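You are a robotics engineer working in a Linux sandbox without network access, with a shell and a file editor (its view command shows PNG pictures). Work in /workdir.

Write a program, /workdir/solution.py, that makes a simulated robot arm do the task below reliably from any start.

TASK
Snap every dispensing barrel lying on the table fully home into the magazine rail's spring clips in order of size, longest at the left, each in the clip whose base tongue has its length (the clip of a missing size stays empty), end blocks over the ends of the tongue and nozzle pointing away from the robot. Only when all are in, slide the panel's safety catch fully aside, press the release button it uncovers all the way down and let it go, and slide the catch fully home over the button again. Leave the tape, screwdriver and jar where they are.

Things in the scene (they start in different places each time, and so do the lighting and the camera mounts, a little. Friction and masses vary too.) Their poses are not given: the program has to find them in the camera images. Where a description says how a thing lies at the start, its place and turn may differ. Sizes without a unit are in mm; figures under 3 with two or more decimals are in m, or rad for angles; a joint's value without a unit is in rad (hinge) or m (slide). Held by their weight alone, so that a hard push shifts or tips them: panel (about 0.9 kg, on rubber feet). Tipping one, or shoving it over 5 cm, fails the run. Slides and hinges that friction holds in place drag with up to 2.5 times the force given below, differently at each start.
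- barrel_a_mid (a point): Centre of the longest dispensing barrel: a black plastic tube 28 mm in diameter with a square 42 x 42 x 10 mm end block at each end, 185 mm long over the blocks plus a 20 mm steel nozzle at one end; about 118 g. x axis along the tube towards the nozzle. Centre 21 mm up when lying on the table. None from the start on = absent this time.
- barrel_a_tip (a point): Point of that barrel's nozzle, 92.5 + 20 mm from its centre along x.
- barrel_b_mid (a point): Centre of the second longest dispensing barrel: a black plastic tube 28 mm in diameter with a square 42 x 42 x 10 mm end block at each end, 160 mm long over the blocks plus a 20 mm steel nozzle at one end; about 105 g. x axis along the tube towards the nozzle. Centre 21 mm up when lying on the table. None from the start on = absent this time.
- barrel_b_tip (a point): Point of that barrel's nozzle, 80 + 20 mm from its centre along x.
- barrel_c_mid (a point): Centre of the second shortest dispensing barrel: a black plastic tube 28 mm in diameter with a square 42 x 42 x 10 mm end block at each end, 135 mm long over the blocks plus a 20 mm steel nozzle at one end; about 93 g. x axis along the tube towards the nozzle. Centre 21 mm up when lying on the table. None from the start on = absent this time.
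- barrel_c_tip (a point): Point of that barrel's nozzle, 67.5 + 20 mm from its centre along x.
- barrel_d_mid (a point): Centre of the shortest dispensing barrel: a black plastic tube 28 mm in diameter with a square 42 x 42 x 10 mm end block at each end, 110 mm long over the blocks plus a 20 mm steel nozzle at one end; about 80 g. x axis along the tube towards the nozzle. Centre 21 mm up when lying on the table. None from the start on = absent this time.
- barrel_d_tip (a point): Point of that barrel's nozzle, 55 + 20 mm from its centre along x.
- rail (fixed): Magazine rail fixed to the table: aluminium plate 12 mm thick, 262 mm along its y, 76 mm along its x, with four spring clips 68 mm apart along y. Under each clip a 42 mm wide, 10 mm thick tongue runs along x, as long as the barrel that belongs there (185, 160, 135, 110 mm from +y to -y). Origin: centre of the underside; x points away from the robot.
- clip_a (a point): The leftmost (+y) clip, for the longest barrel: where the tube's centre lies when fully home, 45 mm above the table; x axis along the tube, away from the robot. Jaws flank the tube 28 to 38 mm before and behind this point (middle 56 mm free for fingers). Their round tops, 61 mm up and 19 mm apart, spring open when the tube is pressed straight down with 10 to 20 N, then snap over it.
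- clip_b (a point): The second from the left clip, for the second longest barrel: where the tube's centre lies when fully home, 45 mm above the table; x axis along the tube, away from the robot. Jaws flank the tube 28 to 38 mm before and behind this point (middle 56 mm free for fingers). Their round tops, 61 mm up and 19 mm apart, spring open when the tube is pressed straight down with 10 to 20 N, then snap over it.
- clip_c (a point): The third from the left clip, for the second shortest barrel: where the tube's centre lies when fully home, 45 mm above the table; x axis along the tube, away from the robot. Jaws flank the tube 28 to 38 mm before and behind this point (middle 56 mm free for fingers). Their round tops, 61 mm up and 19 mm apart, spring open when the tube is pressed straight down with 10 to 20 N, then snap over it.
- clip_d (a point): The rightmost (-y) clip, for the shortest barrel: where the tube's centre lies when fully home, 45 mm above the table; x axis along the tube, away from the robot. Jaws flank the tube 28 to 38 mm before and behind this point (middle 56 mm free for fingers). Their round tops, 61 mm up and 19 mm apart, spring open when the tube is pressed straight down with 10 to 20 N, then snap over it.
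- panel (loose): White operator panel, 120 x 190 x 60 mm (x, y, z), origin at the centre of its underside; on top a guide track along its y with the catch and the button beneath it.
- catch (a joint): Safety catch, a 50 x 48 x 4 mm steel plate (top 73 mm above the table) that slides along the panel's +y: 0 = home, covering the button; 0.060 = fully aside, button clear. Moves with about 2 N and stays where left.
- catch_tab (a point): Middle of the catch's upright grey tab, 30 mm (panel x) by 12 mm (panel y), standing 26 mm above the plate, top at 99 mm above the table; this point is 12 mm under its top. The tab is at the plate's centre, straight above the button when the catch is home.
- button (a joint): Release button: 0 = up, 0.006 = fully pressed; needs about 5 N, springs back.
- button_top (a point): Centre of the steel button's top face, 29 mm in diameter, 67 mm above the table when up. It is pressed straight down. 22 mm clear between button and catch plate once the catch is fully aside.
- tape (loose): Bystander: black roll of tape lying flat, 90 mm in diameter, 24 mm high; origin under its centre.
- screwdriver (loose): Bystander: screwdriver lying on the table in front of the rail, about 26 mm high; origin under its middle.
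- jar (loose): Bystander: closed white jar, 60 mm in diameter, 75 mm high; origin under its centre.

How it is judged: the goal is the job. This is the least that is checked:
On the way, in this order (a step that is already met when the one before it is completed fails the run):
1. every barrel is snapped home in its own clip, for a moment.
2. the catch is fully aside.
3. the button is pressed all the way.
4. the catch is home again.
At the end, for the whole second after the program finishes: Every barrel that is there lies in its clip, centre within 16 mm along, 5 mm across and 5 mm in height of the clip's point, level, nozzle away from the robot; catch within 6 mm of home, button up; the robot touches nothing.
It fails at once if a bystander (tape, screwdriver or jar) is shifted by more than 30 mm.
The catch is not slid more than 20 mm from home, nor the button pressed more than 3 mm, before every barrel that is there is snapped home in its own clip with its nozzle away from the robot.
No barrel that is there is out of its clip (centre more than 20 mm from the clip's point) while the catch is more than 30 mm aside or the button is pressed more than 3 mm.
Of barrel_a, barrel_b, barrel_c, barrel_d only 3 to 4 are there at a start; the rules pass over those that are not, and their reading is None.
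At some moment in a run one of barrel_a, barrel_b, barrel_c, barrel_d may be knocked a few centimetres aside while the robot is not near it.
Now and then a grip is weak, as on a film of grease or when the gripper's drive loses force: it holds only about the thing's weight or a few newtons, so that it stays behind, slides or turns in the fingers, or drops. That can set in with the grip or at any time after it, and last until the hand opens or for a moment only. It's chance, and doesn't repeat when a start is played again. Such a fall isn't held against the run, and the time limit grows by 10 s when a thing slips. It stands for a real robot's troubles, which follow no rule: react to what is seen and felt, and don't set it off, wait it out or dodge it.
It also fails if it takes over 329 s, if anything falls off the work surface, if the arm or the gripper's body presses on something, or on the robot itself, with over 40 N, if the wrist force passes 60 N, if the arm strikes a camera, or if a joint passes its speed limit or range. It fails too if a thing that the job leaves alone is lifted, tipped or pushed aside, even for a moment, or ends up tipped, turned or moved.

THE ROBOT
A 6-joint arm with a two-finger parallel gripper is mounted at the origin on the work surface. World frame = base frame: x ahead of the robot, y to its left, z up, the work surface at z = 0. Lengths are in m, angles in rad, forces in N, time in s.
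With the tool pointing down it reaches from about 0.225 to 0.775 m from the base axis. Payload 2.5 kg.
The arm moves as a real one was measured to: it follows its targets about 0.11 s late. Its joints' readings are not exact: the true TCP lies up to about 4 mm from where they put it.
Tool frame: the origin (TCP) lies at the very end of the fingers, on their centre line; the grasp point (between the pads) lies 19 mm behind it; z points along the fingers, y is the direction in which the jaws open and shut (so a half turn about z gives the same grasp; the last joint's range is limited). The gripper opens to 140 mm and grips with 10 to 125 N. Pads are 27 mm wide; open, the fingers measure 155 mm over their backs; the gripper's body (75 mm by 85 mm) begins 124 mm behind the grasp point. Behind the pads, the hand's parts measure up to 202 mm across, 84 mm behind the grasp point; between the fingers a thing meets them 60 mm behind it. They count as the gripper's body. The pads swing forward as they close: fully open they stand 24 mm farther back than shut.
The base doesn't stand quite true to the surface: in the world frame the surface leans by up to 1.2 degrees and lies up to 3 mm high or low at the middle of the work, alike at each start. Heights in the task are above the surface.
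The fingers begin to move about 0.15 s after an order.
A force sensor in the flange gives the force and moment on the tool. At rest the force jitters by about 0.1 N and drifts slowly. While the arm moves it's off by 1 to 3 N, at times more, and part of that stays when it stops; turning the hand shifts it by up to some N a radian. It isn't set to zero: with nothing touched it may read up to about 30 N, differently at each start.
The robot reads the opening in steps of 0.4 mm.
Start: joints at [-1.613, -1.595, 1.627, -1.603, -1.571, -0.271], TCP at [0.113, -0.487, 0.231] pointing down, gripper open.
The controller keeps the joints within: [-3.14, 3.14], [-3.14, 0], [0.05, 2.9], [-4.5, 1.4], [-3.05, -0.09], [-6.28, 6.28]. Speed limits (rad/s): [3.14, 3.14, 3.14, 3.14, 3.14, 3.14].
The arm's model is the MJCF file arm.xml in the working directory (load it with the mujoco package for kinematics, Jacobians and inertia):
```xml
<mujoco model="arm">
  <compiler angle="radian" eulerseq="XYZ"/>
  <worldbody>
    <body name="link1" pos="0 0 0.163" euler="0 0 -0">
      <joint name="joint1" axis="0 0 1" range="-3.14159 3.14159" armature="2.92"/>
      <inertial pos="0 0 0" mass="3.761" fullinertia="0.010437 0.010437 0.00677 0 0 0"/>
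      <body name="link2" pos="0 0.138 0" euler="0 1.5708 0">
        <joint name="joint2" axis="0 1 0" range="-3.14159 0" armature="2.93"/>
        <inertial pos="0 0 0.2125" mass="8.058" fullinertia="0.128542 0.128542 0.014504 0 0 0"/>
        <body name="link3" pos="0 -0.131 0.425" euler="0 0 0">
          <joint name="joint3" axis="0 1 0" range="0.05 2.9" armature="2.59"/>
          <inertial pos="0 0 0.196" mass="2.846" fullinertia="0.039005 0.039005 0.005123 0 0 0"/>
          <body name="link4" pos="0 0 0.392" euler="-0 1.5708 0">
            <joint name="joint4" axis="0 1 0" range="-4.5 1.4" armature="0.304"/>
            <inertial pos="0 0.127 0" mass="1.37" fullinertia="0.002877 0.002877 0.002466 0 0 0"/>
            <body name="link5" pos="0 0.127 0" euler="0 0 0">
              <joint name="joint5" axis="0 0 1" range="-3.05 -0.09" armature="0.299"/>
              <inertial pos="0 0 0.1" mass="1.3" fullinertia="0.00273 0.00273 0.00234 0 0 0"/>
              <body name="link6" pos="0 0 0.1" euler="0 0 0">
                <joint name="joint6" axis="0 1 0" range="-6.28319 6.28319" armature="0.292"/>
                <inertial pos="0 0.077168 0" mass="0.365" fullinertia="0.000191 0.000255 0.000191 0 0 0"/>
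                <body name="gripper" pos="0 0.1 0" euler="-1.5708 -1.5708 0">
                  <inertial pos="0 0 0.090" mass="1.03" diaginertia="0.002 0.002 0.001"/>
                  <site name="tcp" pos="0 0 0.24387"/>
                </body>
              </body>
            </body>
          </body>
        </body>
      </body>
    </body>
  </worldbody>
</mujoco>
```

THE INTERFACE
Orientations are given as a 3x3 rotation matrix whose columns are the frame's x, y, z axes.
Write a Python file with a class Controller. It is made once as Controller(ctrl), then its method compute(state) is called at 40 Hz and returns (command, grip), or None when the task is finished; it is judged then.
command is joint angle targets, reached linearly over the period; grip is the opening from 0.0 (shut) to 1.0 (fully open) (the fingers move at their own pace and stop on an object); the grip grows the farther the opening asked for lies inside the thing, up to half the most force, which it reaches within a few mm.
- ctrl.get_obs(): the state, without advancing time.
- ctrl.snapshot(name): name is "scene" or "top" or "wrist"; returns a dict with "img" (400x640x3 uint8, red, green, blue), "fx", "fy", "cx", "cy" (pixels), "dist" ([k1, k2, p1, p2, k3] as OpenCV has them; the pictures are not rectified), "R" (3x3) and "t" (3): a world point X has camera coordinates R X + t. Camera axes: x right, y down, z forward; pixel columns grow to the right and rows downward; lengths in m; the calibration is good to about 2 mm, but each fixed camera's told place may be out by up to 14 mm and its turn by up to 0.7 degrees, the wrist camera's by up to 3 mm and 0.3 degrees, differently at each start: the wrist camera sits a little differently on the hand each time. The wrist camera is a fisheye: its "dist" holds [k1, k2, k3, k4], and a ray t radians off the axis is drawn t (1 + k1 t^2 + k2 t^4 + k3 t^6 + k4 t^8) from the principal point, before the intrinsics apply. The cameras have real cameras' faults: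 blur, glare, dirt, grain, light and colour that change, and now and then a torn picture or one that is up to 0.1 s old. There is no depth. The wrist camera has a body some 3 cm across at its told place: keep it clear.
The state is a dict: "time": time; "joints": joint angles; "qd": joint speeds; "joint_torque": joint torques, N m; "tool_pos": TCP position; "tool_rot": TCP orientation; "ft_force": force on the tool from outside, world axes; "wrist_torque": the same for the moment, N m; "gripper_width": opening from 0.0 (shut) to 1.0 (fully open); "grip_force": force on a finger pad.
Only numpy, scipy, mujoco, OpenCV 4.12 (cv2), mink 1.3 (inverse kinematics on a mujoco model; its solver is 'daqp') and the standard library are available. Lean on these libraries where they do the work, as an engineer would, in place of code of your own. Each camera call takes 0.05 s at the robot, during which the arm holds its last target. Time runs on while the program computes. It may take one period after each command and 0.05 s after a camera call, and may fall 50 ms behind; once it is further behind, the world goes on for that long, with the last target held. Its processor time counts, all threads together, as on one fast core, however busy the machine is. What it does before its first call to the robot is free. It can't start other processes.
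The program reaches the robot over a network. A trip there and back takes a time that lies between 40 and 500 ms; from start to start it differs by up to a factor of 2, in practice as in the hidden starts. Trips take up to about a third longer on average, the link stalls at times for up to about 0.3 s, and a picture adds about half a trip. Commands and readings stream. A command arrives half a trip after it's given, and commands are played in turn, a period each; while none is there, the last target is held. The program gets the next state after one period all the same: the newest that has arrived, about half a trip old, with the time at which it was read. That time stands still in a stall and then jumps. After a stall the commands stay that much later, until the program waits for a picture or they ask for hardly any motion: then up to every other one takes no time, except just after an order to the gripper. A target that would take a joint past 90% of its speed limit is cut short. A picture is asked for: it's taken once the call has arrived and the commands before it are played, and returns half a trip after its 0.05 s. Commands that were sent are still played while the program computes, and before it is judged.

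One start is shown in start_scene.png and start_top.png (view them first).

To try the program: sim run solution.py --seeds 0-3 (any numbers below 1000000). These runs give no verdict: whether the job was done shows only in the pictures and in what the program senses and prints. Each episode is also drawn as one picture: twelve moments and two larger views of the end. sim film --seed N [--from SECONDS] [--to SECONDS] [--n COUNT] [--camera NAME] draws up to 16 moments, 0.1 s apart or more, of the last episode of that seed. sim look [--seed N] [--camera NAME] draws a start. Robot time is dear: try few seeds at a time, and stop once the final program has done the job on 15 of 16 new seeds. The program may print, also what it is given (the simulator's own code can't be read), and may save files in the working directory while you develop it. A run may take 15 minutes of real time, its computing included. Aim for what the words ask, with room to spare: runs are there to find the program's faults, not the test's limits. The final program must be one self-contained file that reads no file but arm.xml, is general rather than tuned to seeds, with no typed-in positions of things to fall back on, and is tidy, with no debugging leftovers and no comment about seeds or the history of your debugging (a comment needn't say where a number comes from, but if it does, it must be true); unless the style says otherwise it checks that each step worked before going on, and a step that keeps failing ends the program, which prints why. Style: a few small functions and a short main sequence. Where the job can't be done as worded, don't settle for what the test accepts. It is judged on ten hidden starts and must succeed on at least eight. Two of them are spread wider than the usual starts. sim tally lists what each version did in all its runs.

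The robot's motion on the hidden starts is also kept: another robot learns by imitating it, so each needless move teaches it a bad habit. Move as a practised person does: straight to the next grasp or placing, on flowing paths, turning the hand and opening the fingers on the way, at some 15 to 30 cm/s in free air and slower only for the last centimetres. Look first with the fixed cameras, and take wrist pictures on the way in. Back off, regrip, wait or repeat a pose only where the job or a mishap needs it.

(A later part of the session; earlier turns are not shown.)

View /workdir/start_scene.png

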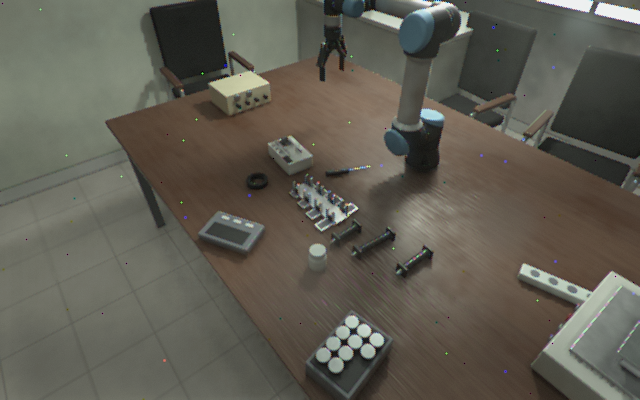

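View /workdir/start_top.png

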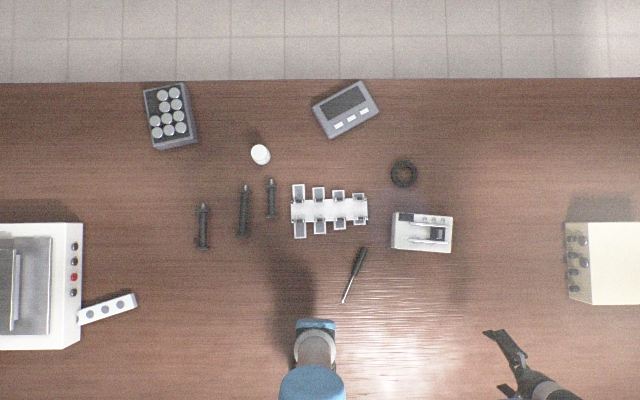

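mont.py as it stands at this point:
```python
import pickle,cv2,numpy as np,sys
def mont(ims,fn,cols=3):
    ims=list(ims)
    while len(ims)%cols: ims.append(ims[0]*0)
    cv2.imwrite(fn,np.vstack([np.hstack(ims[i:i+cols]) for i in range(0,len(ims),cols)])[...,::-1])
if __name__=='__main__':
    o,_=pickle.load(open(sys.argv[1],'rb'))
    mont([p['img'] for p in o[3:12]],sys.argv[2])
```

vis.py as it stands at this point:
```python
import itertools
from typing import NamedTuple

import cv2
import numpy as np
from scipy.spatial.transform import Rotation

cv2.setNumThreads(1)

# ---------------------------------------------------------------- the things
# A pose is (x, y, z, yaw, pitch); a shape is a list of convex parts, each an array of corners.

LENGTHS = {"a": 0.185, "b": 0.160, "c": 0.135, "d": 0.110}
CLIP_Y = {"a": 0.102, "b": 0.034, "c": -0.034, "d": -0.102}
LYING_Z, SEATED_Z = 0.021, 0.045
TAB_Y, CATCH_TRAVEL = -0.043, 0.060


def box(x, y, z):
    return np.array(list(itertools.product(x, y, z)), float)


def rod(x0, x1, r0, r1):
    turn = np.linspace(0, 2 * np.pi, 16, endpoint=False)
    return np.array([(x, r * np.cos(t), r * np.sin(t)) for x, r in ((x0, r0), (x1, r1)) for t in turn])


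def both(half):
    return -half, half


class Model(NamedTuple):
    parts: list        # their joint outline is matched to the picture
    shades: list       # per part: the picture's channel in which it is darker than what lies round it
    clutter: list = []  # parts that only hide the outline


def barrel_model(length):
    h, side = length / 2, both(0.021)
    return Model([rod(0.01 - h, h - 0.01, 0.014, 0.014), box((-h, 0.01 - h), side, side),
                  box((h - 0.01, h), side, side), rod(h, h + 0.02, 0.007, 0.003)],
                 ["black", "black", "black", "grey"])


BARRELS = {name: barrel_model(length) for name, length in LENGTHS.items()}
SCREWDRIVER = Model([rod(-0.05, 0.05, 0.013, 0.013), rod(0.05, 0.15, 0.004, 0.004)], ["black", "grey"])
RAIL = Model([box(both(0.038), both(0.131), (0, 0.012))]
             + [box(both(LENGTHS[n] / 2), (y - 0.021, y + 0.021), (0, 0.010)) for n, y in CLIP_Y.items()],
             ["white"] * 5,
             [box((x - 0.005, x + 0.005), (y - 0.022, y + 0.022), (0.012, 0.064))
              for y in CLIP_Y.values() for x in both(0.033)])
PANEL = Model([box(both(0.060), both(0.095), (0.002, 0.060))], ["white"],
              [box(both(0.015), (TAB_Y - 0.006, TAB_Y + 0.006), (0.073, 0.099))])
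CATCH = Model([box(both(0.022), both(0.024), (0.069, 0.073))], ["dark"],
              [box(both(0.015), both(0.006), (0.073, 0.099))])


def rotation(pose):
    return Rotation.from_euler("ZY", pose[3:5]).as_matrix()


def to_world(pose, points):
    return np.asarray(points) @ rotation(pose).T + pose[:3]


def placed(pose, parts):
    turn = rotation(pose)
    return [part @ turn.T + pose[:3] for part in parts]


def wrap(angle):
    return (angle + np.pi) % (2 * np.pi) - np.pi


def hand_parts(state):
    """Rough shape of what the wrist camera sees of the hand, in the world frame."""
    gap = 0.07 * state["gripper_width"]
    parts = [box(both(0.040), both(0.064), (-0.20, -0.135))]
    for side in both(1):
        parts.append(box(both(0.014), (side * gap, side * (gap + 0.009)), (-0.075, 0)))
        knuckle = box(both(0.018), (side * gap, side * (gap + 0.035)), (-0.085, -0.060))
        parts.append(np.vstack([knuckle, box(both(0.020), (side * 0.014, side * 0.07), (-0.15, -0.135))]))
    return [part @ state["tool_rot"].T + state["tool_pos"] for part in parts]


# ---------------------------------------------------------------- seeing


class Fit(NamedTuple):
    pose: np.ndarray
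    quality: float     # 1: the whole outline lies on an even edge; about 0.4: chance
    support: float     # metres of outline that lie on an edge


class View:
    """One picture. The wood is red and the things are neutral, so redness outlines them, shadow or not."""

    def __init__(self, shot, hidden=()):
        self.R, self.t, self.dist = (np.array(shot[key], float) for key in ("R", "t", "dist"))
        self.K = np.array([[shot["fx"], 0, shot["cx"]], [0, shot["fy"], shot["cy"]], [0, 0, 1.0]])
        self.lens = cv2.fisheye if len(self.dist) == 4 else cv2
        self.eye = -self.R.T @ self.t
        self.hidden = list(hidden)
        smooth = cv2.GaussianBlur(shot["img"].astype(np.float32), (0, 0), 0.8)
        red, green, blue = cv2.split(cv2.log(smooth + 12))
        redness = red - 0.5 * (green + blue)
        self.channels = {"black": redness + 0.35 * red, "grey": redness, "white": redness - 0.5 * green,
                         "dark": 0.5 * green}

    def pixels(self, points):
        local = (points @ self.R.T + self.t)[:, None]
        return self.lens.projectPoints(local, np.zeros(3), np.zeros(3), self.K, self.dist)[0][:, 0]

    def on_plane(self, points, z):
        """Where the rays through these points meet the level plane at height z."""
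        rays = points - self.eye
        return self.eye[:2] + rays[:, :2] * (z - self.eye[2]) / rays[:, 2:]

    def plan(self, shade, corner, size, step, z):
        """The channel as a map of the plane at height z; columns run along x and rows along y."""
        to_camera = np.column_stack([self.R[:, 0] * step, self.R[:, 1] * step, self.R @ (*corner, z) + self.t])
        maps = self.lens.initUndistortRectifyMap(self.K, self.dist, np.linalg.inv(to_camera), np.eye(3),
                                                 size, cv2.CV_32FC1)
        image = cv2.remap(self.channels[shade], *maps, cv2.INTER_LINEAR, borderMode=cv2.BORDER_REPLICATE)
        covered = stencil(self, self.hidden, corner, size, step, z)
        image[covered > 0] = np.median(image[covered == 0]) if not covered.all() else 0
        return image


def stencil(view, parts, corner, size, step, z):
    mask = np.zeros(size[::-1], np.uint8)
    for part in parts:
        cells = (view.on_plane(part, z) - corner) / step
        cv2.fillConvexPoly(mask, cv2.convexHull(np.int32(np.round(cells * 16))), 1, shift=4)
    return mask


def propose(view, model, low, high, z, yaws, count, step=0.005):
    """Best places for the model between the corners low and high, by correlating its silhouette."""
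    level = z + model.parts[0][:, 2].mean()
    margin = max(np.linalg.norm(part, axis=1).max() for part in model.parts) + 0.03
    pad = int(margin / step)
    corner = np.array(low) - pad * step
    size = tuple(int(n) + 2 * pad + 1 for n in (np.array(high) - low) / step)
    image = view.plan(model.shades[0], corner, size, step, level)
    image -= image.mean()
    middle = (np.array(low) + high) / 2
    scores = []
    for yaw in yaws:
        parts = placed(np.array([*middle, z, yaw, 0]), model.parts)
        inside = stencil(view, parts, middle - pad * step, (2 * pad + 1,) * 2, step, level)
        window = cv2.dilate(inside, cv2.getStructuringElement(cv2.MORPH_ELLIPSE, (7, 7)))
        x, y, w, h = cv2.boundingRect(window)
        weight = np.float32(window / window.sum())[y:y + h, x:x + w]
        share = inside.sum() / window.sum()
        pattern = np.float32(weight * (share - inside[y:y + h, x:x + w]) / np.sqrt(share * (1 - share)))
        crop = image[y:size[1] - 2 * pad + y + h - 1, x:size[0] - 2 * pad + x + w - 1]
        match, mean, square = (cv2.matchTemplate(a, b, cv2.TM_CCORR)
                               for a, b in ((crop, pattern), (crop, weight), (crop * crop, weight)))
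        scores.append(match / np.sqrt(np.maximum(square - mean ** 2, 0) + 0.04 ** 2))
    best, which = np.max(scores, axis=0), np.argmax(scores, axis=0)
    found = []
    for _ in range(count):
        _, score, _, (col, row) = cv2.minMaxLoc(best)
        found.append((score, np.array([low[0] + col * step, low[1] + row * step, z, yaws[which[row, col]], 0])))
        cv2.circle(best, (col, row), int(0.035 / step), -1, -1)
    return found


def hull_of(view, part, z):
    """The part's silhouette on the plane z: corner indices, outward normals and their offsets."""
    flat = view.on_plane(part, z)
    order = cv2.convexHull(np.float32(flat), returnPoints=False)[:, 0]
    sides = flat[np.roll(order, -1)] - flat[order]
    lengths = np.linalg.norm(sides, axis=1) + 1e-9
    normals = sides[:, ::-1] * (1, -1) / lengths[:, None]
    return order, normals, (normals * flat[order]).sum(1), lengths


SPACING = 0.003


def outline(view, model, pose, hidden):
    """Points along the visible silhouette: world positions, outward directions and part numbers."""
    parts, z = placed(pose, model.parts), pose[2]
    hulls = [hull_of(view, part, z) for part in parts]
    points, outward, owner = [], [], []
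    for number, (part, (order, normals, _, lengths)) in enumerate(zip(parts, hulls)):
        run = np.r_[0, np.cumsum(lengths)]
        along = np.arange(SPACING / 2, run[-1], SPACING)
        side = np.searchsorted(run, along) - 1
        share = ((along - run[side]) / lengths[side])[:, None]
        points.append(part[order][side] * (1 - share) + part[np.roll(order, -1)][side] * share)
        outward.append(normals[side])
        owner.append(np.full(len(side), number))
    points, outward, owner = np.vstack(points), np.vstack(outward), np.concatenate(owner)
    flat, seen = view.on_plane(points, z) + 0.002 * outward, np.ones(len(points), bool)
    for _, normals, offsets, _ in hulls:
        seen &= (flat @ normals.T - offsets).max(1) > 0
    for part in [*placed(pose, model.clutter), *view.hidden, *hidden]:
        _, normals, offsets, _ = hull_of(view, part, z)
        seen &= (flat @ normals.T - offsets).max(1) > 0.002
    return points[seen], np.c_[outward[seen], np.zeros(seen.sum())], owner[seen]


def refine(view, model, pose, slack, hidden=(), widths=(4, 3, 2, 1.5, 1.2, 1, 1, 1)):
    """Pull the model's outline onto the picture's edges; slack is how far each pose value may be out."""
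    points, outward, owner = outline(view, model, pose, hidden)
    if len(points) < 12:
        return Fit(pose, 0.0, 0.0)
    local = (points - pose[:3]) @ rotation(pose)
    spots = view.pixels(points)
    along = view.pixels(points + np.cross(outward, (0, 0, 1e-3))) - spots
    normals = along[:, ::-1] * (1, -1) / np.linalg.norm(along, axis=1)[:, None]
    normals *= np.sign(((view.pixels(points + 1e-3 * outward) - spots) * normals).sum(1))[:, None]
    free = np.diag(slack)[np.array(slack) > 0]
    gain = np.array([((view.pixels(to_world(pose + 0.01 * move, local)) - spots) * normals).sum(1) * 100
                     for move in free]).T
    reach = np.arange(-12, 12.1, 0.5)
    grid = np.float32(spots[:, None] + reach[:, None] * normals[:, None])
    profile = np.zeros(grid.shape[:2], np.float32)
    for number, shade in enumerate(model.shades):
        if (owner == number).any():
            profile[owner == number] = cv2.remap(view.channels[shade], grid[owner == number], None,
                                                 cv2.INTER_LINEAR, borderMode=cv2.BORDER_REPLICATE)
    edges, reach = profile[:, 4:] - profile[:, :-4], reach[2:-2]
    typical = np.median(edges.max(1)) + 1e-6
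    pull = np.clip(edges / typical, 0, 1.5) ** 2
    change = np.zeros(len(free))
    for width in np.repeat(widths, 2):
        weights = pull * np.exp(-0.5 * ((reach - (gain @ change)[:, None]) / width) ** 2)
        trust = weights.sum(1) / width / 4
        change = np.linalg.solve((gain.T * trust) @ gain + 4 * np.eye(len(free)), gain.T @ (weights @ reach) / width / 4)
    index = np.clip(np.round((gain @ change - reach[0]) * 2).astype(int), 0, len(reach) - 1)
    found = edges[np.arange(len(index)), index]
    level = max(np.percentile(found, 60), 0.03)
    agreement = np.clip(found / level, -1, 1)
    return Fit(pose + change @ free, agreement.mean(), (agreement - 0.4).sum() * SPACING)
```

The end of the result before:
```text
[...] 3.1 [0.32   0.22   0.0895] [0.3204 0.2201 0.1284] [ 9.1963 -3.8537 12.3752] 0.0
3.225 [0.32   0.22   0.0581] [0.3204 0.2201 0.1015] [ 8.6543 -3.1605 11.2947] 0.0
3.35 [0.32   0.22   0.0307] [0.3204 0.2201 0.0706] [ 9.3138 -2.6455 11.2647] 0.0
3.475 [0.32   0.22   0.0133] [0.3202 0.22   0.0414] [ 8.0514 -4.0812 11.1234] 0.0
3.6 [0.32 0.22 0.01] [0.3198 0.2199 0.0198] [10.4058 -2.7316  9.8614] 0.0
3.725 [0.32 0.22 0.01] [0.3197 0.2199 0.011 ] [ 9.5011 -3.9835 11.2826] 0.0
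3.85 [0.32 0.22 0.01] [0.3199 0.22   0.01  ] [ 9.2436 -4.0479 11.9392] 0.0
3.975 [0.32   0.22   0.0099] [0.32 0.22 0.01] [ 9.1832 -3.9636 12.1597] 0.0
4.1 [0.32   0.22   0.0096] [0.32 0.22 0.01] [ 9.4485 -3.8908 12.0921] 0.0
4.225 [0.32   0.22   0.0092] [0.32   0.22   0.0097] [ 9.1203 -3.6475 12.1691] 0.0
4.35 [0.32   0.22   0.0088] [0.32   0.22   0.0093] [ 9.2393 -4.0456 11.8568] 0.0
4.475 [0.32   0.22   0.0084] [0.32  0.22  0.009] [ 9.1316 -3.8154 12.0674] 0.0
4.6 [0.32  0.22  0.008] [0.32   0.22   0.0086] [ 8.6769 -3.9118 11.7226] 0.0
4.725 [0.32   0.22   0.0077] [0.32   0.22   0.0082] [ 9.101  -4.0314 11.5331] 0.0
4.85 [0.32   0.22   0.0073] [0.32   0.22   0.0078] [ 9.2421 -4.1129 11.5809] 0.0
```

```bash
cd /workdir; python - <<'E'
import numpy as np
P=np.array([(0.52,-0.52,-5.13),(0.32,.22,-3.33),(0.68,.3,2.15),(.36,.5,-1.53),(.74,-.05,1.03),(.25,-.42,-8.33)])
A=np.c_[P[:,:2],np.ones(6)];c=np.linalg.lstsq(A,P[:,2])[0];print(c,A@c-P[:,2])
import mujoco,mink
m=mujoco.MjModel.from_xml_path('arm.xml');cfg=mink.Configuration(m);t=mink.FrameTask('tcp','site',1,1)
cfg.update(np.array([-.3, -1.595, 1.627, -1.603, -1.571, -0.271]))
for p in P:
    t.set_target(mink.SE3.from_rotation_and_translation(mink.SO3.from_matrix(np.diag([1,-1,-1.])),np.r_[p[:2],0]))
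    for _ in range(50): cfg.integrate_inplace(mink.solve_ik(cfg,[t],1.,'daqp',1e-2,limits=[]),1.)
    print(p,np.hypot(*p[:2]),cfg.q.round(2))
E
cat > head.py <<'E'
"""Snap the dispensing barrels into the magazine rail, then work the panel's catch and button."""
import itertools
from collections import deque
from typing import NamedTuple

import cv2
import mink
import mujoco
import numpy as np

cv2.setNumThreads(1)

# ------------------------------------------------------------------ the things
# A pose is (x, y, z, yaw, pitch). A shape is a list of convex parts, each an array of corners.

LENGTHS = {"a": 0.185, "b": 0.160, "c": 0.135, "d": 0.110}
CLIP_Y = {"a": 0.102, "b": 0.034, "c": -0.034, "d": -0.102}
LYING_Z, SEATED_Z = 0.021, 0.045
TAB_Y, CATCH_TRAVEL, BUTTON_Z, BUTTON_TRAVEL = -0.043, 0.060, 0.067, 0.006
WORK_AREA = np.array([0.22, -0.60]), np.array([0.76, 0.66])


class Failure(Exception):
    """A step kept failing; the message says which."""


def surface(xy):
    """Height of the leaning work surface: a plane through six touches with the fingertips."""
    return 0.0137 * xy[0] + 0.0058 * xy[1] - 0.0092


def box(x, y, z):
    return np.array(list(itertools.product(x, y, z)), float)


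def rod(x0, x1, r0, r1):
    turn = np.linspace(0, 2 * np.pi, 16, endpoint=False)
    return np.array([(x, r * np.cos(t), r * np.sin(t)) for x, r in ((x0, r0), (x1, r1)) for t in turn])


def both(half):
    return -half, half


class Model(NamedTuple):
    parts: list          # their joint outline is matched to the picture
    shades: list         # per part, the channel of a View in which it is darker than its surroundings
    clutter: list = []   # parts that only hide the outline


def barrel_model(length, shade):
    half, side = length / 2, both(0.021)
    return Model([rod(0.01 - half, half - 0.01, 0.014, 0.014), box((-half, 0.01 - half), side, side),
                  box((half - 0.01, half), side, side), rod(half, half + 0.02, 0.007, 0.003)],
                 [shade, shade, shade, "steel"])


ON_WOOD = {name: barrel_model(length, "black on wood") for name, length in LENGTHS.items()}
OVER_RAIL = {name: barrel_model(length, "black") for name, length in LENGTHS.items()}
SCREWDRIVER = Model([rod(-0.05, 0.05, 0.013, 0.013), rod(0.05, 0.15, 0.004, 0.004)], ["black on wood", "steel"])
RAIL = Model([box(both(0.038), both(0.131), (0, 0.012))]
             + [box(both(LENGTHS[name] / 2), (y - 0.021, y + 0.021), (0, 0.010)) for name, y in CLIP_Y.items()],
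             ["white"] * 5,
             [box((x - 0.005, x + 0.005), (y - 0.022, y + 0.022), (0.012, 0.064))
              for y in CLIP_Y.values() for x in both(0.033)])
PANEL = Model([box(both(0.060), both(0.095), (0.002, 0.060))], ["white"])
CATCH = Model([box(both(0.022), both(0.024), (0.069, 0.073))], ["black"],
              [box(both(0.015), both(0.006), (0.073, 0.099))])


def rotation(pose):
    (cy, cp), (sy, sp) = np.cos(pose[3:]), np.sin(pose[3:])
    return np.array([[cy * cp, -sy, cy * sp], [sy * cp, cy, sy * sp], [-sp, 0, cp]])


def shifted(pose, x=0.0, y=0.0, z=0.0):
    """The pose moved along its own axes."""
    return np.r_[pose[:3] + rotation(pose) @ (x, y, z), pose[3:]]


def seen_from(frame, pose):
    """Position of pose along the axes of frame."""
    return (pose[:3] - frame[:3]) @ rotation(frame)


def at_height(pose, height):
    """The pose, level and this high above the surface."""
    return np.array([pose[0], pose[1], surface(pose) + height, pose[3], 0.0])


def placed(pose, parts):
    turn = rotation(pose)
    return [part @ turn.T + pose[:3] for part in parts]


def wrap(angle):
    return (angle + np.pi) % (2 * np.pi) - np.pi


def clip_pose(rail, name):
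    return at_height(shifted(rail, y=CLIP_Y[name]), SEATED_Z)


def hand_parts(state):
    """Rough shape of what the wrist camera sees of the hand, in the world frame."""
    gap = 0.07 * state["gripper_width"]
    parts = [box(both(0.040), both(0.064), (-0.20, -0.135))]
    for side in both(1):
        parts.append(box(both(0.014), (side * gap, side * (gap + 0.009)), (-0.075, 0)))
        knuckle = box(both(0.018), (side * gap, side * (gap + 0.035)), (-0.085, -0.060))
        parts.append(np.vstack([knuckle, box(both(0.020), (side * 0.014, side * 0.07), (-0.15, -0.135))]))
    return [part @ state["tool_rot"].T + state["tool_pos"] for part in parts]


# ------------------------------------------------------------------ matching shapes to pictures

SPACING = 0.003                       # between points on an outline
WRIST_FRINGE = (0.996, 1.0, 1.0045)   # scaling that lays the fisheye's red, green and blue on one another


class Fit(NamedTuple):
    pose: np.ndarray
    quality: float   # 1 when the whole outline lies on an even edge, about 0.4 by chance
    support: float   # length of outline that lies on an edge, beyond chance


class View:
    """One picture. The wood is red and the things are neutral, so redness outlines them, shadow or not."""

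    def __init__(self, shot, hidden=()):
        self.R, self.t, self.dist = (np.array(shot[key], float) for key in ("R", "t", "dist"))
        self.K = np.array([[shot["fx"], 0, shot["cx"]], [0, shot["fy"], shot["cy"]], [0, 0, 1.0]])
        self.eye = -self.R.T @ self.t
        self.hidden = list(hidden)
        fisheye = len(self.dist) == 4
        self.lens = cv2.fisheye if fisheye else cv2
        colours = cv2.split(cv2.GaussianBlur(shot["img"].astype(np.float32), (0, 0), 0.8))
        if fisheye:
            colours = [cv2.warpAffine(colour, cv2.getRotationMatrix2D((shot["cx"], shot["cy"]), 0, scale),
                                      colour.shape[::-1], borderMode=cv2.BORDER_REPLICATE)
                       for colour, scale in zip(colours, WRIST_FRINGE)]
        red, green, blue = (cv2.log(colour + 12) for colour in colours)
        redness = red - 0.5 * (green + blue)
        self.channels = {"black on wood": redness + (0.1 if fisheye else 0.25) * red, "steel": redness,
                         "black": redness + 0.5 * red, "white": redness - 0.5 * green}

    def pixels(self, points):
        local = (points @ self.R.T + self.t)[:, None]
        return self.lens.projectPoints(local, np.zeros(3), np.zeros(3), self.K, self.dist)[0][:, 0]

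    def on_plane(self, points, z):
        """Where the rays through these points meet the level plane at height z."""
        rays = points - self.eye
        return self.eye[:2] + rays[:, :2] * (z - self.eye[2]) / rays[:, 2:]

    def stencil(self, parts, corner, size, step, z):
        """Silhouette of the parts on a map of the plane z, whose columns run along x and rows along y."""
        mask = np.zeros(size[::-1], np.uint8)
        for part in parts:
            cells = (self.on_plane(part, z) - corner) / step
            cv2.fillConvexPoly(mask, cv2.convexHull(np.int32(np.round(cells * 16))), 1, shift=4)
        return mask

    def plan(self, shade, hidden, corner, size, step, z):
        """The channel on such a map, with hidden places blanked."""
        to_camera = np.column_stack([self.R[:, 0] * step, self.R[:, 1] * step, self.R @ (*corner, z) + self.t])
        maps = self.lens.initUndistortRectifyMap(self.K, self.dist, np.linalg.inv(to_camera), np.eye(3),
                                                 size, cv2.CV_32FC1)
        image = cv2.remap(self.channels[shade], *maps, cv2.INTER_LINEAR, borderMode=cv2.BORDER_REPLICATE)
        clear = self.stencil([*self.hidden, *hidden], corner, size, step, z) == 0
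        return (image - np.median(image[clear])) * clear if clear.any() else image * 0


def propose(view, model, area, height, yaws, count=1, hidden=(), step=0.005):
    """The best (score, pose) pairs for the model within the area, by correlating its silhouette."""
    low, high = area
    middle = at_height(np.r_[(low + high) / 2, 0, 0, 0], height)
    level = middle[2] + model.parts[0][:, 2].mean()
    pad = int((max(np.linalg.norm(part, axis=1).max() for part in model.parts) + 0.03) / step)
    columns, rows = np.int32((high - low) / step) + 1
    image = view.plan(model.shades[0], hidden, low - pad * step, (columns + 2 * pad, rows + 2 * pad), step, level)
    scores = []
    for yaw in yaws:
        inside = view.stencil(placed(middle + (0, 0, 0, yaw, 0), model.parts), middle[:2] - pad * step,
                              (2 * pad + 1,) * 2, step, level)
        window = cv2.dilate(inside, cv2.getStructuringElement(cv2.MORPH_ELLIPSE, (7, 7)))
        x, y, w, h = cv2.boundingRect(window)
        weight = np.float32(window / window.sum())[y:y + h, x:x + w]
        share = inside.sum() / window.sum()
        pattern = np.float32(weight * (share - inside[y:y + h, x:x + w]) / np.sqrt(share * (1 - share)))
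        crop = image[y:y + h + rows - 1, x:x + w + columns - 1]
        match, mean, square = (cv2.matchTemplate(a, b, cv2.TM_CCORR)
                               for a, b in ((crop, pattern), (crop, weight), (crop * crop, weight)))
        scores.append(match / np.sqrt(np.maximum(square - mean ** 2, 0) + 0.03 ** 2))
    best, which = np.max(scores, axis=0), np.argmax(scores, axis=0)
    found = []
    for _ in range(count):
        _, score, _, (column, row) = cv2.minMaxLoc(best)
        pose = np.array([low[0] + column * step, low[1] + row * step, 0, yaws[which[row, column]], 0])
        found.append((score, at_height(pose, height)))
        cv2.ellipse(best, (column, row), (int(0.08 / step), int(0.03 / step)), np.degrees(pose[3]), 0, 360, -1, -1)
    return found


def hull_of(view, part, z):
    """The part's silhouette on the plane z: corner indices, and its sides' normals, offsets and lengths."""
    flat = view.on_plane(part, z)
    order = cv2.convexHull(np.float32(flat), returnPoints=False)[:, 0]
    order = np.append(order, order[0])
    sides = np.diff(flat[order], axis=0)
    lengths = np.hypot(*sides.T) + 1e-9
    normals = sides[:, ::-1] * (1, -1) / lengths[:, None]
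    return order, normals, (normals * flat[order[1:]]).sum(1), lengths


def outline(view, model, pose, hidden):
    """Points along the visible silhouette: world positions, outward directions and part numbers."""
    parts, z = placed(pose, model.parts), pose[2]
    hulls = [hull_of(view, part, z) for part in parts]
    points, outward, owner = [], [], []
    for number, (part, (order, normals, _, lengths)) in enumerate(zip(parts, hulls)):
        run = np.append(0, np.cumsum(lengths))
        along = np.arange(SPACING / 2, run[-1], SPACING)
        points.append(np.column_stack([np.interp(along, run, axis) for axis in part[order].T]))
        outward.append(normals[np.searchsorted(run, along) - 1])
        owner.append(np.full(len(along), number))
    points, outward, owner = np.vstack(points), np.vstack(outward), np.concatenate(owner)
    flat, seen = view.on_plane(points, z) + 0.002 * outward, np.ones(len(points), bool)
    hulls += [hull_of(view, part, z) for part in (*placed(pose, model.clutter), *view.hidden, *hidden)]
    for _, normals, offsets, _ in hulls:
        seen &= (flat @ normals.T - offsets).max(1) > 0.001
    return points[seen], np.pad(outward[seen], ((0, 0), (0, 1))), owner[seen]


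ACROSS = np.arange(-11, 11.1, 0.5)   # pixel offsets across an outline at which an edge is sought


def edge_profiles(view, model, pose, moves, hidden):
    """Per outline point: edge strength at the offsets ACROSS, and how far each move of the pose shifts it."""
    points, outward, owner = outline(view, model, pose, hidden)
    if len(points) < 12:
        return np.zeros((0, len(ACROSS))), np.zeros((0, len(moves)))
    local = (points - pose[:3]) @ rotation(pose)
    probes = [points, points + np.cross(outward, (0, 0, 1e-3)), points + 1e-3 * outward]
    probes += [placed(pose + 0.01 * move, [local])[0] for move in moves]
    spots, along, out, *moved = view.pixels(np.vstack(probes)).reshape(len(probes), -1, 2)
    normals = (along - spots)[:, ::-1] * (1, -1) / np.linalg.norm(along - spots, axis=1)[:, None]
    normals *= np.sign(((out - spots) * normals).sum(1))[:, None]
    edges = np.zeros((len(points), len(ACROSS)))
    for number in np.unique(owner):
        mine, channel = owner == number, view.channels[model.shades[number]]
        for side in both(1):
            grid = np.float32(spots[mine, None] + (ACROSS[:, None] + side) * normals[mine, None])
            edges[mine] += side * cv2.remap(channel, grid, None, cv2.INTER_LINEAR, borderMode=cv2.BORDER_REPLICATE)
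    return edges, ((np.array(moved) - spots) * normals).sum(2).T * 100


FLAT = (0.02, 0.02, 0, 0.1, 0)   # how far each pose value may be out for a thing that stands on the table


def refine(views, model, pose, slack=FLAT, hidden=(), rounds=2):
    """Pull the model's outline onto the edges in the pictures."""
    moves = np.diag(slack)[np.array(slack) > 0]
    for widths in [(4, 3, 2, 1.5, 1.2, 1)] + [(2, 1.5, 1.2, 1)] * (rounds - 1):
        edges, gain = map(np.vstack, zip(*(edge_profiles(view, model, pose, moves, hidden) for view in views)))
        if not len(edges):
            return Fit(pose, 0.0, 0.0)
        pull = np.clip(edges / (np.median(edges.max(1)) + 1e-6), 0, 1.5) ** 2
        change = np.zeros(len(moves))
        for width in np.repeat(widths, 2):
            weights = pull * np.exp(-0.5 * ((ACROSS - (gain @ change)[:, None]) / width) ** 2) / width
            change = np.linalg.solve((gain.T * weights.sum(1)) @ gain + 16 * np.eye(len(moves)),
                                     gain.T @ (weights @ ACROSS))
        pose = pose + change @ moves
    found = edges[np.arange(len(edges)), np.abs(ACROSS - (gain @ change)[:, None]).argmin(1)]
    agreement = np.clip(found / max(np.percentile(found, 60), 0.02), -1, 1)
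    return Fit(pose, agreement.mean(), (agreement - 0.4).sum() * SPACING)


def around(pose, reach):
    return pose[:2] - reach, pose[:2] + reach


def fan(yaw, degrees, step=8):
    return yaw + np.radians(np.arange(-(degrees // step), degrees // step + 1) * step)


def locate(view, model, area, yaws, hidden=()):
    """Best fit of a thing that stands on the table within the area."""
    _, pose = propose(view, model, area, 0, yaws, hidden=hidden)[0]
    fit = refine([view], model, pose, hidden=hidden)
    return fit._replace(pose=at_height(fit.pose, 0))


def identify(view, pose, names, hidden):
    """Which barrel lies along this axis, and which way round; the name is None for the screwdriver."""
    pose = refine([view], ON_WOOD["d"], pose, hidden=hidden, rounds=1).pose
    models = {None: SCREWDRIVER} | {name: ON_WOOD[name] for name in names}
    guesses = [(*propose(view, model, around(pose, 0.04), LYING_Z, [pose[3] + turn], 1, hidden, 0.004)[0], name)
               for name, model in models.items() for turn in (0, np.pi)]
    guesses.sort(key=lambda guess: -guess[0])
    fits = [(name, refine([view], models[name], guess, hidden=hidden)) for _, guess, name in guesses[:4]]
    return max(fits, key=lambda pair: pair[1].support)
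E
cat > tv.py <<'E'
import pickle,glob,time,sys
from head import *
from mont import mont
def draw(im,v,model,pose,col,S=1,off=(0,0),hid=()):
    p,_,_=outline(v,model,pose,hid)
    if len(p):
        for u in v.pixels(p): cv2.circle(im,tuple(np.int32(((u-off+.5)*S-.5).round())),0,col,-1)
def mk(p): return View(p,hand_parts(p['st']) if p['name']=='wrist' else ())
np.set_printoptions(precision=4,suppress=True,linewidth=150)
if __name__=='__main__':
  for fn in sorted(glob.glob('data/sv*')):
    o=pickle.load(open(fn,'rb'))[0]
    for i in(0,1,3):
        p=o[i];t=time.process_time();v=mk(p);t0=time.process_time()
        r=locate(v,RAIL,WORK_AREA,fan(0,40));pn=locate(v,PANEL,WORK_AREA,fan(0,56),placed(r.pose,RAIL.parts))
        hid=placed(r.pose,RAIL.parts+RAIL.clutter)+placed(pn.pose,PANEL.parts)
        print(fn,p['name'],r.pose[[0,1,3]],round(r.quality,2),pn.pose[[0,1,3]],round(pn.quality,2))
        t1=time.process_time()
        pr=propose(v,ON_WOOD['c'],WORK_AREA,.021,fan(0,80,10),7,hid)
        t2=time.process_time()
        for s,ps in pr:
            n,f=identify(v,ps,'abcd',hid)
            z=refine([v],ON_WOOD[n],f.pose,(.02,.02,.02,.1,0)).pose if n and i==3 else f.pose
            print('  ',round(s,2),n,f.pose[[0,1,3]],round(f.quality,2),round(f.support,3),round(z[2]-surface(z),4) if i==3 else '')
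        print('   t',np.diff([t,t0,t1,t2,time.process_time()]))
E
OMP_NUM_THREADS=1 python tv.py
```

```text
[14.53219907  5.89336123 -9.50403536] [ 0.11816032 -0.22719219 -0.00413163  0.20423692 -0.07487611 -0.01619731]
[ 0.52 -0.52 -5.13] 0.7353910524340095 [-0.97 -0.91  1.31 -1.97 -1.57 -0.97]
[ 0.32  0.22 -3.33] 0.388329756778952 [ 0.25 -1.67  2.34 -2.24 -1.57  0.25]
[0.68 0.3  2.15] 0.7432361670424819 [ 0.23 -0.89  1.28 -1.96 -1.57  0.23]
[ 0.36  0.5  -1.53] 0.6161168720299746 [ 0.73 -1.16  1.72 -2.13 -1.57  0.73]
[ 0.74 -0.05  1.03] 0.7416872656315463 [-0.25 -0.89  1.28 -1.96 -1.57 -0.25]
[ 0.25 -0.42 -8.33] 0.48877397639399744 [-1.31 -1.43  2.09 -2.23 -1.57 -1.31]
data/sv_1799215683699.pkl top [ 0.6174  0.0275 -0.1028] 0.91 [ 0.4496 -0.2782 -0.1011] 0.92
   0.74 b [0.4072 0.4082 0.2092] 0.79 0.193 
   0.68 a [0.4365 0.2658 0.4516] 0.8 0.211 
   0.65 None [ 0.496  -0.0015  3.1477] 0.92 0.215 
   0.62 d [0.4283 0.5055 0.7472] 0.81 0.165 
   0.53 c [ 0.7049  0.2326 -0.4193] 0.54 0.063 
   0.46 None [ 0.5041 -0.3421  1.4656] 0.74 0.076 
   0.44 d [ 0.461  -0.3932 -0.0374] 0.46 0.015 
   t [0.0685 0.1207 0.0461 0.8581]
data/sv_1799215683699.pkl scene [ 0.6193  0.0183 -0.1033] 0.86 [ 0.4548 -0.2865 -0.0957] 0.8
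   0.68 b [0.4137 0.4011 3.3483] 0.83 0.213 
   0.64 c [0.4683 0.2704 0.4681] 0.73 0.151 
   0.56 c [ 0.7314  0.2561 -0.7045] 0.48 0.039 
   0.55 d [0.4351 0.4975 3.814 ] 0.73 0.129 
   0.49 c [0.4962 0.0001 0.0177] 0.56 0.067 
   0.45 a [0.4462 0.2625 0.4282] 0.75 0.196 
   0.43 a [0.4016 0.4572 0.9   ] 0.6 0.117 
   t [0.0556 0.1288 0.0551 0.9294]
data/sv_1799215683699.pkl wrist [ 0.617   0.0176 -0.0932] 0.9 [ 0.4517 -0.2908 -0.0895] 0.78
   0.65 b [0.443  0.2646 0.4321] 0.76 0.163 0.0362
   0.64 c [0.4104 0.403  0.2187] 0.73 0.12 0.004
   0.61 d [0.4198 0.4988 0.7484] 0.65 0.105 0.0092
   0.58 None [ 0.4946 -0.0052  0.0057] 0.86 0.105 0.0209
   0.44 d [0.3371 0.5852 2.1927] 0.16 -0.084 0.0183
   0.43 d [0.7079 0.2582 2.9334] 0.34 -0.025 0.0351
   0.4 None [ 0.4631 -0.4557  3.2134] 0.4 0.0 0.0207
   t [0.0119 0.1286 0.0573 1.0057]
data/sv_1799215683784.pkl top [ 0.6096 -0.0262 -0.1394] 0.84 [ 0.4925 -0.3095 -0.3326] 0.82
   0.65 a [0.4934 0.2155 0.3776] 0.64 0.128 
   0.59 b [0.4373 0.2832 3.6254] 0.69 0.139 
   0.56 c [0.412  0.1273 0.2245] 0.73 0.136 
   0.52 None [ 0.4837 -0.0052  2.9483] 0.81 0.179 
   0.48 d [ 0.4906  0.4345 -0.0084] 0.75 0.14 
   0.47 c [ 0.6055 -0.3556 -0.3797] 0.52 0.043 
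   0.45 c [0.7348 0.1576 3.1271] 0.48 0.032 
   t [0.0094 0.1119 0.0487 0.8443]
data/sv_1799215683784.pkl scene [ 0.6163 -0.0437 -0.1329] 0.85 [ 0.4974 -0.3249 -0.33  ] 0.81
   0.68 b [0.4278 0.2772 0.4316] 0.76 0.181 
   0.66 c [0.4132 0.1158 3.4363] 0.85 0.218 
   0.66 d [ 0.4963  0.4237 -0.0193] 0.8 0.165 
   0.62 a [0.4952 0.2096 3.4233] 0.8 0.232 
   0.55 None [ 0.4992 -0.0122  2.9516] 0.78 0.171 
   0.52 c [0.3918 0.1473 4.0655] 0.51 0.05 
   0.51 a [0.4952 0.2095 3.4234] 0.8 0.232 
   t [0.0059 0.1138 0.0521 0.9253]
data/sv_1799215683784.pkl wrist [ 0.6219 -0.0295 -0.1387] 0.87 [ 0.5034 -0.3134 -0.3656] 0.82
   0.7 d [ 0.5005  0.4338 -0.0221] 0.8 0.168 0.0183
   0.69 c [0.4195 0.1293 0.2473] 0.79 0.15 0.0339
   0.67 b [0.4368 0.2933 0.4438] 0.81 0.177 0.0214
   0.64 a [0.4979 0.2207 0.2989] 0.82 0.218 0.022
   0.61 None [ 0.4932 -0.0005  2.9437] 0.87 0.192 0.021
   0.48 a [0.4979 0.2207 0.2987] 0.81 0.215 0.022
   0.45 d [ 0.4558 -0.4632 -0.6345] 0.62 0.072 0.0103
   t [0.013  0.1324 0.0555 0.9859]
data/sv_1799215683936.pkl top [ 0.6141 -0.1516 -0.0733] 0.92 [ 0.3537 -0.2547 -0.262 ] 0.86
   0.83 c [0.5153 0.4143 0.0671] 0.76 0.164 
   0.76 b [0.5637 0.061  0.0377] 0.8 0.184 
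   0.74 d [0.467  0.2299 0.0726] 0.78 0.143 
   0.72 a [0.5592 0.1443 0.0615] 0.83 0.223 
   0.59 None [ 0.4544 -0.128   2.5959] 0.88 0.217 
   0.54 a [0.5592 0.1443 0.0617] 0.83 0.225 
   0.48 a [ 0.4039 -0.2788  1.4764] 0.63 0.06 
   t [0.0069 0.1047 0.0442 0.8471]
data/sv_1799215683936.pkl scene [ 0.5908 -0.1619 -0.0834] 0.88 [ 0.3358 -0.2599 -0.2766] 0.85
   0.74 c [0.4965 0.4076 3.1753] 0.74 0.157 
   0.67 b [0.5447 0.0548 0.0083] 0.8 0.226 
   0.66 a [0.5381 0.1386 0.0551] 0.83 0.254 
   0.64 d [0.4527 0.2248 3.3317] 0.76 0.152 
   0.55 None [ 0.4438 -0.1277  2.593 ] 0.73 0.157 
   0.43 None [ 0.3987 -0.2584  4.3406] 0.81 0.056 
   0.43 c [0.4816 0.1817 4.2536] 0.53 0.061 
   t [0.0066 0.1203 0.0544 0.8933]
data/sv_1799215683936.pkl wrist [ 0.6022 -0.169  -0.0767] 0.85 [ 0.3433 -0.2717 -0.2677] 0.76
   0.78 c [0.4988 0.402  0.0488] 0.8 0.178 0.0167
   0.7 b [0.5491 0.05   0.0367] 0.81 0.215 0.0208
   0.68 a [0.5432 0.1336 0.0581] 0.83 0.237 0.0193
   0.66 d [0.452  0.2175 0.0688] 0.83 0.16 0.0225
   0.66 None [ 0.4407 -0.1347  2.6004] 0.83 0.161 0.021
   0.49 a [0.5432 0.1336 0.0581] 0.83 0.236 0.0193
   0.4 d [0.5236 0.0491 0.0546] 0.6 0.087 0.0029
   t [0.0128 0.1126 0.0526 1.0214]
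data/sv_1799215698036.pkl top [ 0.5865 -0.0902 -0.0949] 0.86 [ 0.4213 -0.3783 -0.1184] 0.66
   0.77 c [ 0.3801  0.2221 -0.0866] 0.84 0.192 
   0.75 b [ 0.6003  0.0906 -0.0464] 0.87 0.22 
   0.74 a [0.4006 0.337  0.0457] 0.86 0.256 
   0.72 d [0.5735 0.1884 0.2925] 0.86 0.174 
   0.6 d [ 0.4987 -0.3864  4.4333] 0.66 0.055 
   0.57 c [ 0.4622 -0.2841  2.8456] 0.46 0.019 
   0.54 None [ 0.4262 -0.0277  2.9392] 0.77 0.167 
   t [0.0067 0.1104 0.0462 0.8612]
data/sv_1799215698036.pkl scene [ 0.5702 -0.0812 -0.0852] 0.73 [ 0.3698 -0.4226 -0.0896] 0.44
   0.7 c [ 0.3677  0.2312 -0.0513] 0.78 0.184 
   0.59 None [ 0.5624  0.1115 -0.029 ] 0.63 0.104 
   0.59 a [0.3907 0.348  0.1004] 0.7 0.171 
   0.55 d [0.5607 0.2006 3.4355] 0.69 0.123 
   0.48 a [0.3909 0.3481 0.101 ] 0.69 0.167 
   0.48 None [ 0.4314 -0.0032 -0.1257] 0.66 0.08 
   0.47 d [ 0.5011 -0.3293  1.3705] 0.67 0.123 
   t [0.0521 0.1138 0.0507 0.9314]
data/sv_1799215698036.pkl wrist [ 0.5883 -0.0883 -0.0824] 0.86 [ 0.4275 -0.3761 -0.1047] 0.77
   0.71 c [0.4252 0.34   0.0566] 0.82 0.149 0.0303
   0.68 b [ 0.5989  0.0949 -0.0497] 0.83 0.222 0.0157
   0.64 d [0.5702 0.1919 0.2984] 0.83 0.166 0.0187
   0.58 None [ 0.4264 -0.0167  2.9744] 0.78 0.109 0.021
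   0.52 d [ 0.3921  0.2231 -0.0898] 0.88 0.126 0.0245
   0.43 None [0.6343 0.0939 3.1852] 0.59 0.085 0.0211
   0.41 d [ 0.4673 -0.2641  3.0323] 0.65 0.091 0.0471
   t [0.0123 0.1222 0.0563 0.981 ]
data/sv_1799215699072.pkl top [ 0.5595 -0.1681  0.0085] 0.87 [ 0.427  -0.4189  0.1515] 0.91
   0.83 c [ 0.4583  0.4525 -0.2038] 0.75 0.159 
   0.75 d [ 0.4419  0.318  -0.1231] 0.74 0.131 
   0.73 a [ 0.4427  0.1219 -0.2479] 0.81 0.208 
   0.71 b [0.6183 0.0435 0.2693] 0.84 0.201 
   0.67 a [ 0.4427  0.1219 -0.2479] 0.81 0.208 
   0.65 None [ 0.4294 -0.1518  3.1464] 0.71 0.134 
   0.53 d [ 0.4597 -0.3773  1.5162] 0.75 0.032 
   t [0.0081 0.1171 0.0448 0.882 ]
data/sv_1799215699072.pkl scene [ 0.5527 -0.1669 -0.0097] 0.87 [ 0.4207 -0.4097  0.1267] 0.83
   0.65 d [0.4774 0.4673 2.9642] 0.64 0.1 
   0.64 a [ 0.4489  0.1273 -0.2787] 0.66 0.158 
   0.63 b [0.6163 0.0473 0.201 ] 0.73 0.18 
   0.57 d [0.4462 0.3233 3.1482] 0.75 0.149 
   0.44 None [ 0.4569 -0.1387  3.1036] 0.7 0.113 
   0.41 a [ 0.4495  0.1273 -0.2765] 0.67 0.163 
   0.4 d [ 0.5295  0.0799 -1.2053] 0.47 0.03 
   t [0.0101 0.136  0.0529 0.901 ]
data/sv_1799215699072.pkl wrist [ 0.5596 -0.1601  0.001 ] 0.86 [ 0.4276 -0.4058  0.1462] 0.8
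   0.79 c [ 0.4587  0.463  -0.1825] 0.79 0.19 0.0201
   0.68 d [ 0.442   0.3284 -0.1125] 0.82 0.16 0.0217
   0.65 a [ 0.4424  0.1326 -0.2523] 0.84 0.196 0.01
   0.63 b [0.6151 0.0555 0.2462] 0.75 0.186 0.0244
   0.63 None [ 0.4296 -0.1342  3.1491] 0.84 0.149 0.0209
   0.5 a [0.6265 0.0588 3.3948] 0.62 0.129 0.0002
   0.43 d [ 0.4483 -0.5541  3.6771] 0.72 0.096 0.0113
   t [0.0143 0.1192 0.0613 1.019 ]
data/sv_1799215699334.pkl top [ 0.6396 -0.0537 -0.0096] 0.92 [ 0.6022 -0.3475 -0.2327] 0.87
   0.77 a [0.4904 0.1218 0.213 ] 0.84 0.227 
   0.75 d [0.5813 0.3329 0.0181] 0.78 0.148 
   0.74 b [ 0.3913  0.2581 -0.3051] 0.82 0.202 
   0.63 None [ 0.485  -0.095   2.8458] 0.87 0.211 
   0.51 c [ 0.666  -0.3527  1.5793] 0.8 0.087 
   0.5 a [0.4904 0.1218 0.213 ] 0.84 0.227 
   0.48 c [0.4241 0.2486 2.901 ] 0.66 0.114 
   t [0.0061 0.1151 0.0472 0.8377]
data/sv_1799215699334.pkl scene [ 0.6182 -0.0735 -0.002 ] 0.86 [ 0.584  -0.3663 -0.2129] 0.86
   0.69 b [0.3741 0.2447 2.9216] 0.73 0.183 
   0.63 a [0.4668 0.1038 0.1954] 0.81 0.237 
   0.61 d [0.5539 0.3162 0.0733] 0.78 0.156 
   0.59 None [ 0.4571 -0.0996 -0.3725] 0.65 0.087 
   0.48 a [0.4669 0.1038 0.1967] 0.81 0.236 
   0.45 b [ 0.2371  0.691  -1.2965] 0.57 0.1 
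   0.43 b [0.4778 0.2728 0.8437] 0.57 0.083 
   t [0.006  0.118  0.0638 0.9695]
data/sv_1799215699334.pkl wrist [ 0.6239 -0.0629 -0.0149] 0.79 [ 0.5879 -0.3586 -0.2614] 0.75
   0.68 a [0.4719 0.116  0.1929] 0.74 0.189 0.0219
   0.66 d [0.5598 0.3257 0.0022] 0.86 0.172 0.0208
   0.62 None [ 0.4656 -0.0975  2.839 ] 0.85 0.175 0.021
   0.59 c [0.4284 0.2367 2.9618] 0.59 0.065 -0.0021
   0.52 c [0.7203 0.1741 2.897 ] 0.41 0.007 0.0707
   0.47 c [ 0.567  -0.5296  2.2823] 0.65 0.094 0.0068
   0.4 None [ 0.4654 -0.0973  2.8386] 0.86 0.179 0.0212
   t [0.0138 0.133  0.0596 0.9827]
data/sv_1799215699977.pkl top [ 0.6259 -0.0306 -0.128 ] 0.92 [ 0.5795 -0.3284 -0.141 ] 0.86
   0.84 c [0.54   0.2052 0.0378] 0.79 0.169 
   0.78 d [0.4272 0.4211 0.5023] 0.78 0.151 
   0.77 b [ 0.475   0.2802 -0.0097] 0.81 0.2 
   0.74 a [0.4298 0.1373 0.0262] 0.84 0.227 
   0.62 None [ 0.4563 -0.0963  2.8847] 0.86 0.207 
   0.54 c [ 0.639  -0.3022  4.6477] 0.6 0.046 
   0.45 b [ 0.475   0.2802 -0.0096] 0.81 0.2 
   t [0.0094 0.1163 0.0491 0.7962]
data/sv_1799215699977.pkl scene [ 0.6149 -0.0161 -0.1251] 0.82 [ 0.572  -0.3082 -0.1345] 0.81
   0.66 c [0.5299 0.2193 0.0444] 0.75 0.166 
   0.57 None [ 0.4411 -0.0663 -0.285 ] 0.6 0.073 
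   0.54 b [0.4748 0.3019 3.122 ] 0.51 0.057 
   0.53 d [0.4149 0.437  0.481 ] 0.52 0.05 
   0.5 d [ 0.4576  0.1628 -0.23  ] 0.55 0.068 
   0.46 c [0.5407 0.1821 3.7862] 0.54 0.066 
   0.44 a [0.4223 0.1532 3.2103] 0.68 0.163 
   t [0.0062 0.1155 0.0499 0.8861]
data/sv_1799215699977.pkl wrist [ 0.624  -0.0248 -0.1123] 0.83 [ 0.581  -0.3257 -0.1545] 0.78
   0.74 c [0.5326 0.212  0.0511] 0.84 0.184 0.0172
   0.67 b [0.4362 0.1426 0.0403] 0.75 0.147 -0.0309
   0.65 None [ 0.451  -0.0868  2.8908] 0.8 0.144 0.021
   0.65 d [0.4161 0.4289 0.491 ] 0.78 0.147 0.0145
   0.64 b [ 0.4686  0.2876 -0.0006] 0.84 0.199 0.017
   0.49 d [0.7176 0.1611 3.0494] 0.45 0.02 0.0521
   0.48 d [ 0.5677 -0.485  -0.3556] 0.58 0.06 0.0109
   t [0.0217 0.1233 0.0641 1.0138]
data/sv_1799215709053.pkl top [ 0.6188 -0.1473 -0.0536] 0.9 [ 0.4146 -0.3019 -0.0497] 0.76
   0.82 c [ 0.507   0.1973 -0.1469] 0.78 0.162 
   0.73 a [ 0.4182  0.2884 -0.0752] 0.78 0.209 
   0.71 b [ 0.4133  0.0977 -0.1903] 0.81 0.195 
   0.57 a [ 0.4182  0.2884 -0.0752] 0.78 0.209 
   0.52 None [ 0.4898 -0.1199  3.0826] 0.9 0.213 
   0.48 c [ 0.4872 -0.2959  1.6523] 0.72 0.079 
   0.41 c [0.4283 0.0942 2.9625] 0.7 0.125 
   t [0.0055 0.1132 0.0484 0.8438]
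data/sv_1799215709053.pkl scene [ 0.5971 -0.1898 -0.0558] 0.85 [ 0.3901 -0.3472 -0.0672] 0.81
   0.69 c [ 0.4883  0.1632 -0.1524] 0.73 0.164 
   0.6 b [ 0.3934  0.0586 -0.1143] 0.75 0.199 
   0.58 c [0.4275 0.264  2.8936] 0.69 0.141 
   0.53 None [ 0.4769 -0.1524  3.0892] 0.81 0.178 
   0.39 a [0.4078 0.2674 3.0755] 0.57 0.098 
   0.39 d [0.457  0.206  1.1696] 0.51 0.047 
   0.39 d [ 0.6497 -0.3814  0.8955] 0.5 0.045 
   t [0.0053 0.1147 0.0468 0.9627]
data/sv_1799215709053.pkl wrist [ 0.6173 -0.1741 -0.0651] 0.86 [ 0.4141 -0.3263 -0.0532] 0.79
   0.73 c [ 0.5042  0.1738 -0.1385] 0.79 0.17 0.0211
   0.72 b [ 0.4307  0.2642 -0.0825] 0.85 0.179 0.0118
   0.71 c [ 0.4245  0.073  -0.1992] 0.72 0.132 -0.014
   0.63 None [ 0.4881 -0.1366  3.0727] 0.82 0.189 0.021
   0.46 d [0.7537 0.1255 2.8209] 0.46 0.025 0.02
   0.41 None [ 0.6312 -0.4028 -1.4611] 0.48 0.037 0.0212
   0.4 d [ 0.4145 -0.4696  3.5106] 0.48 0.022 0.006
   t [0.012  0.1161 0.0555 0.9547]
```

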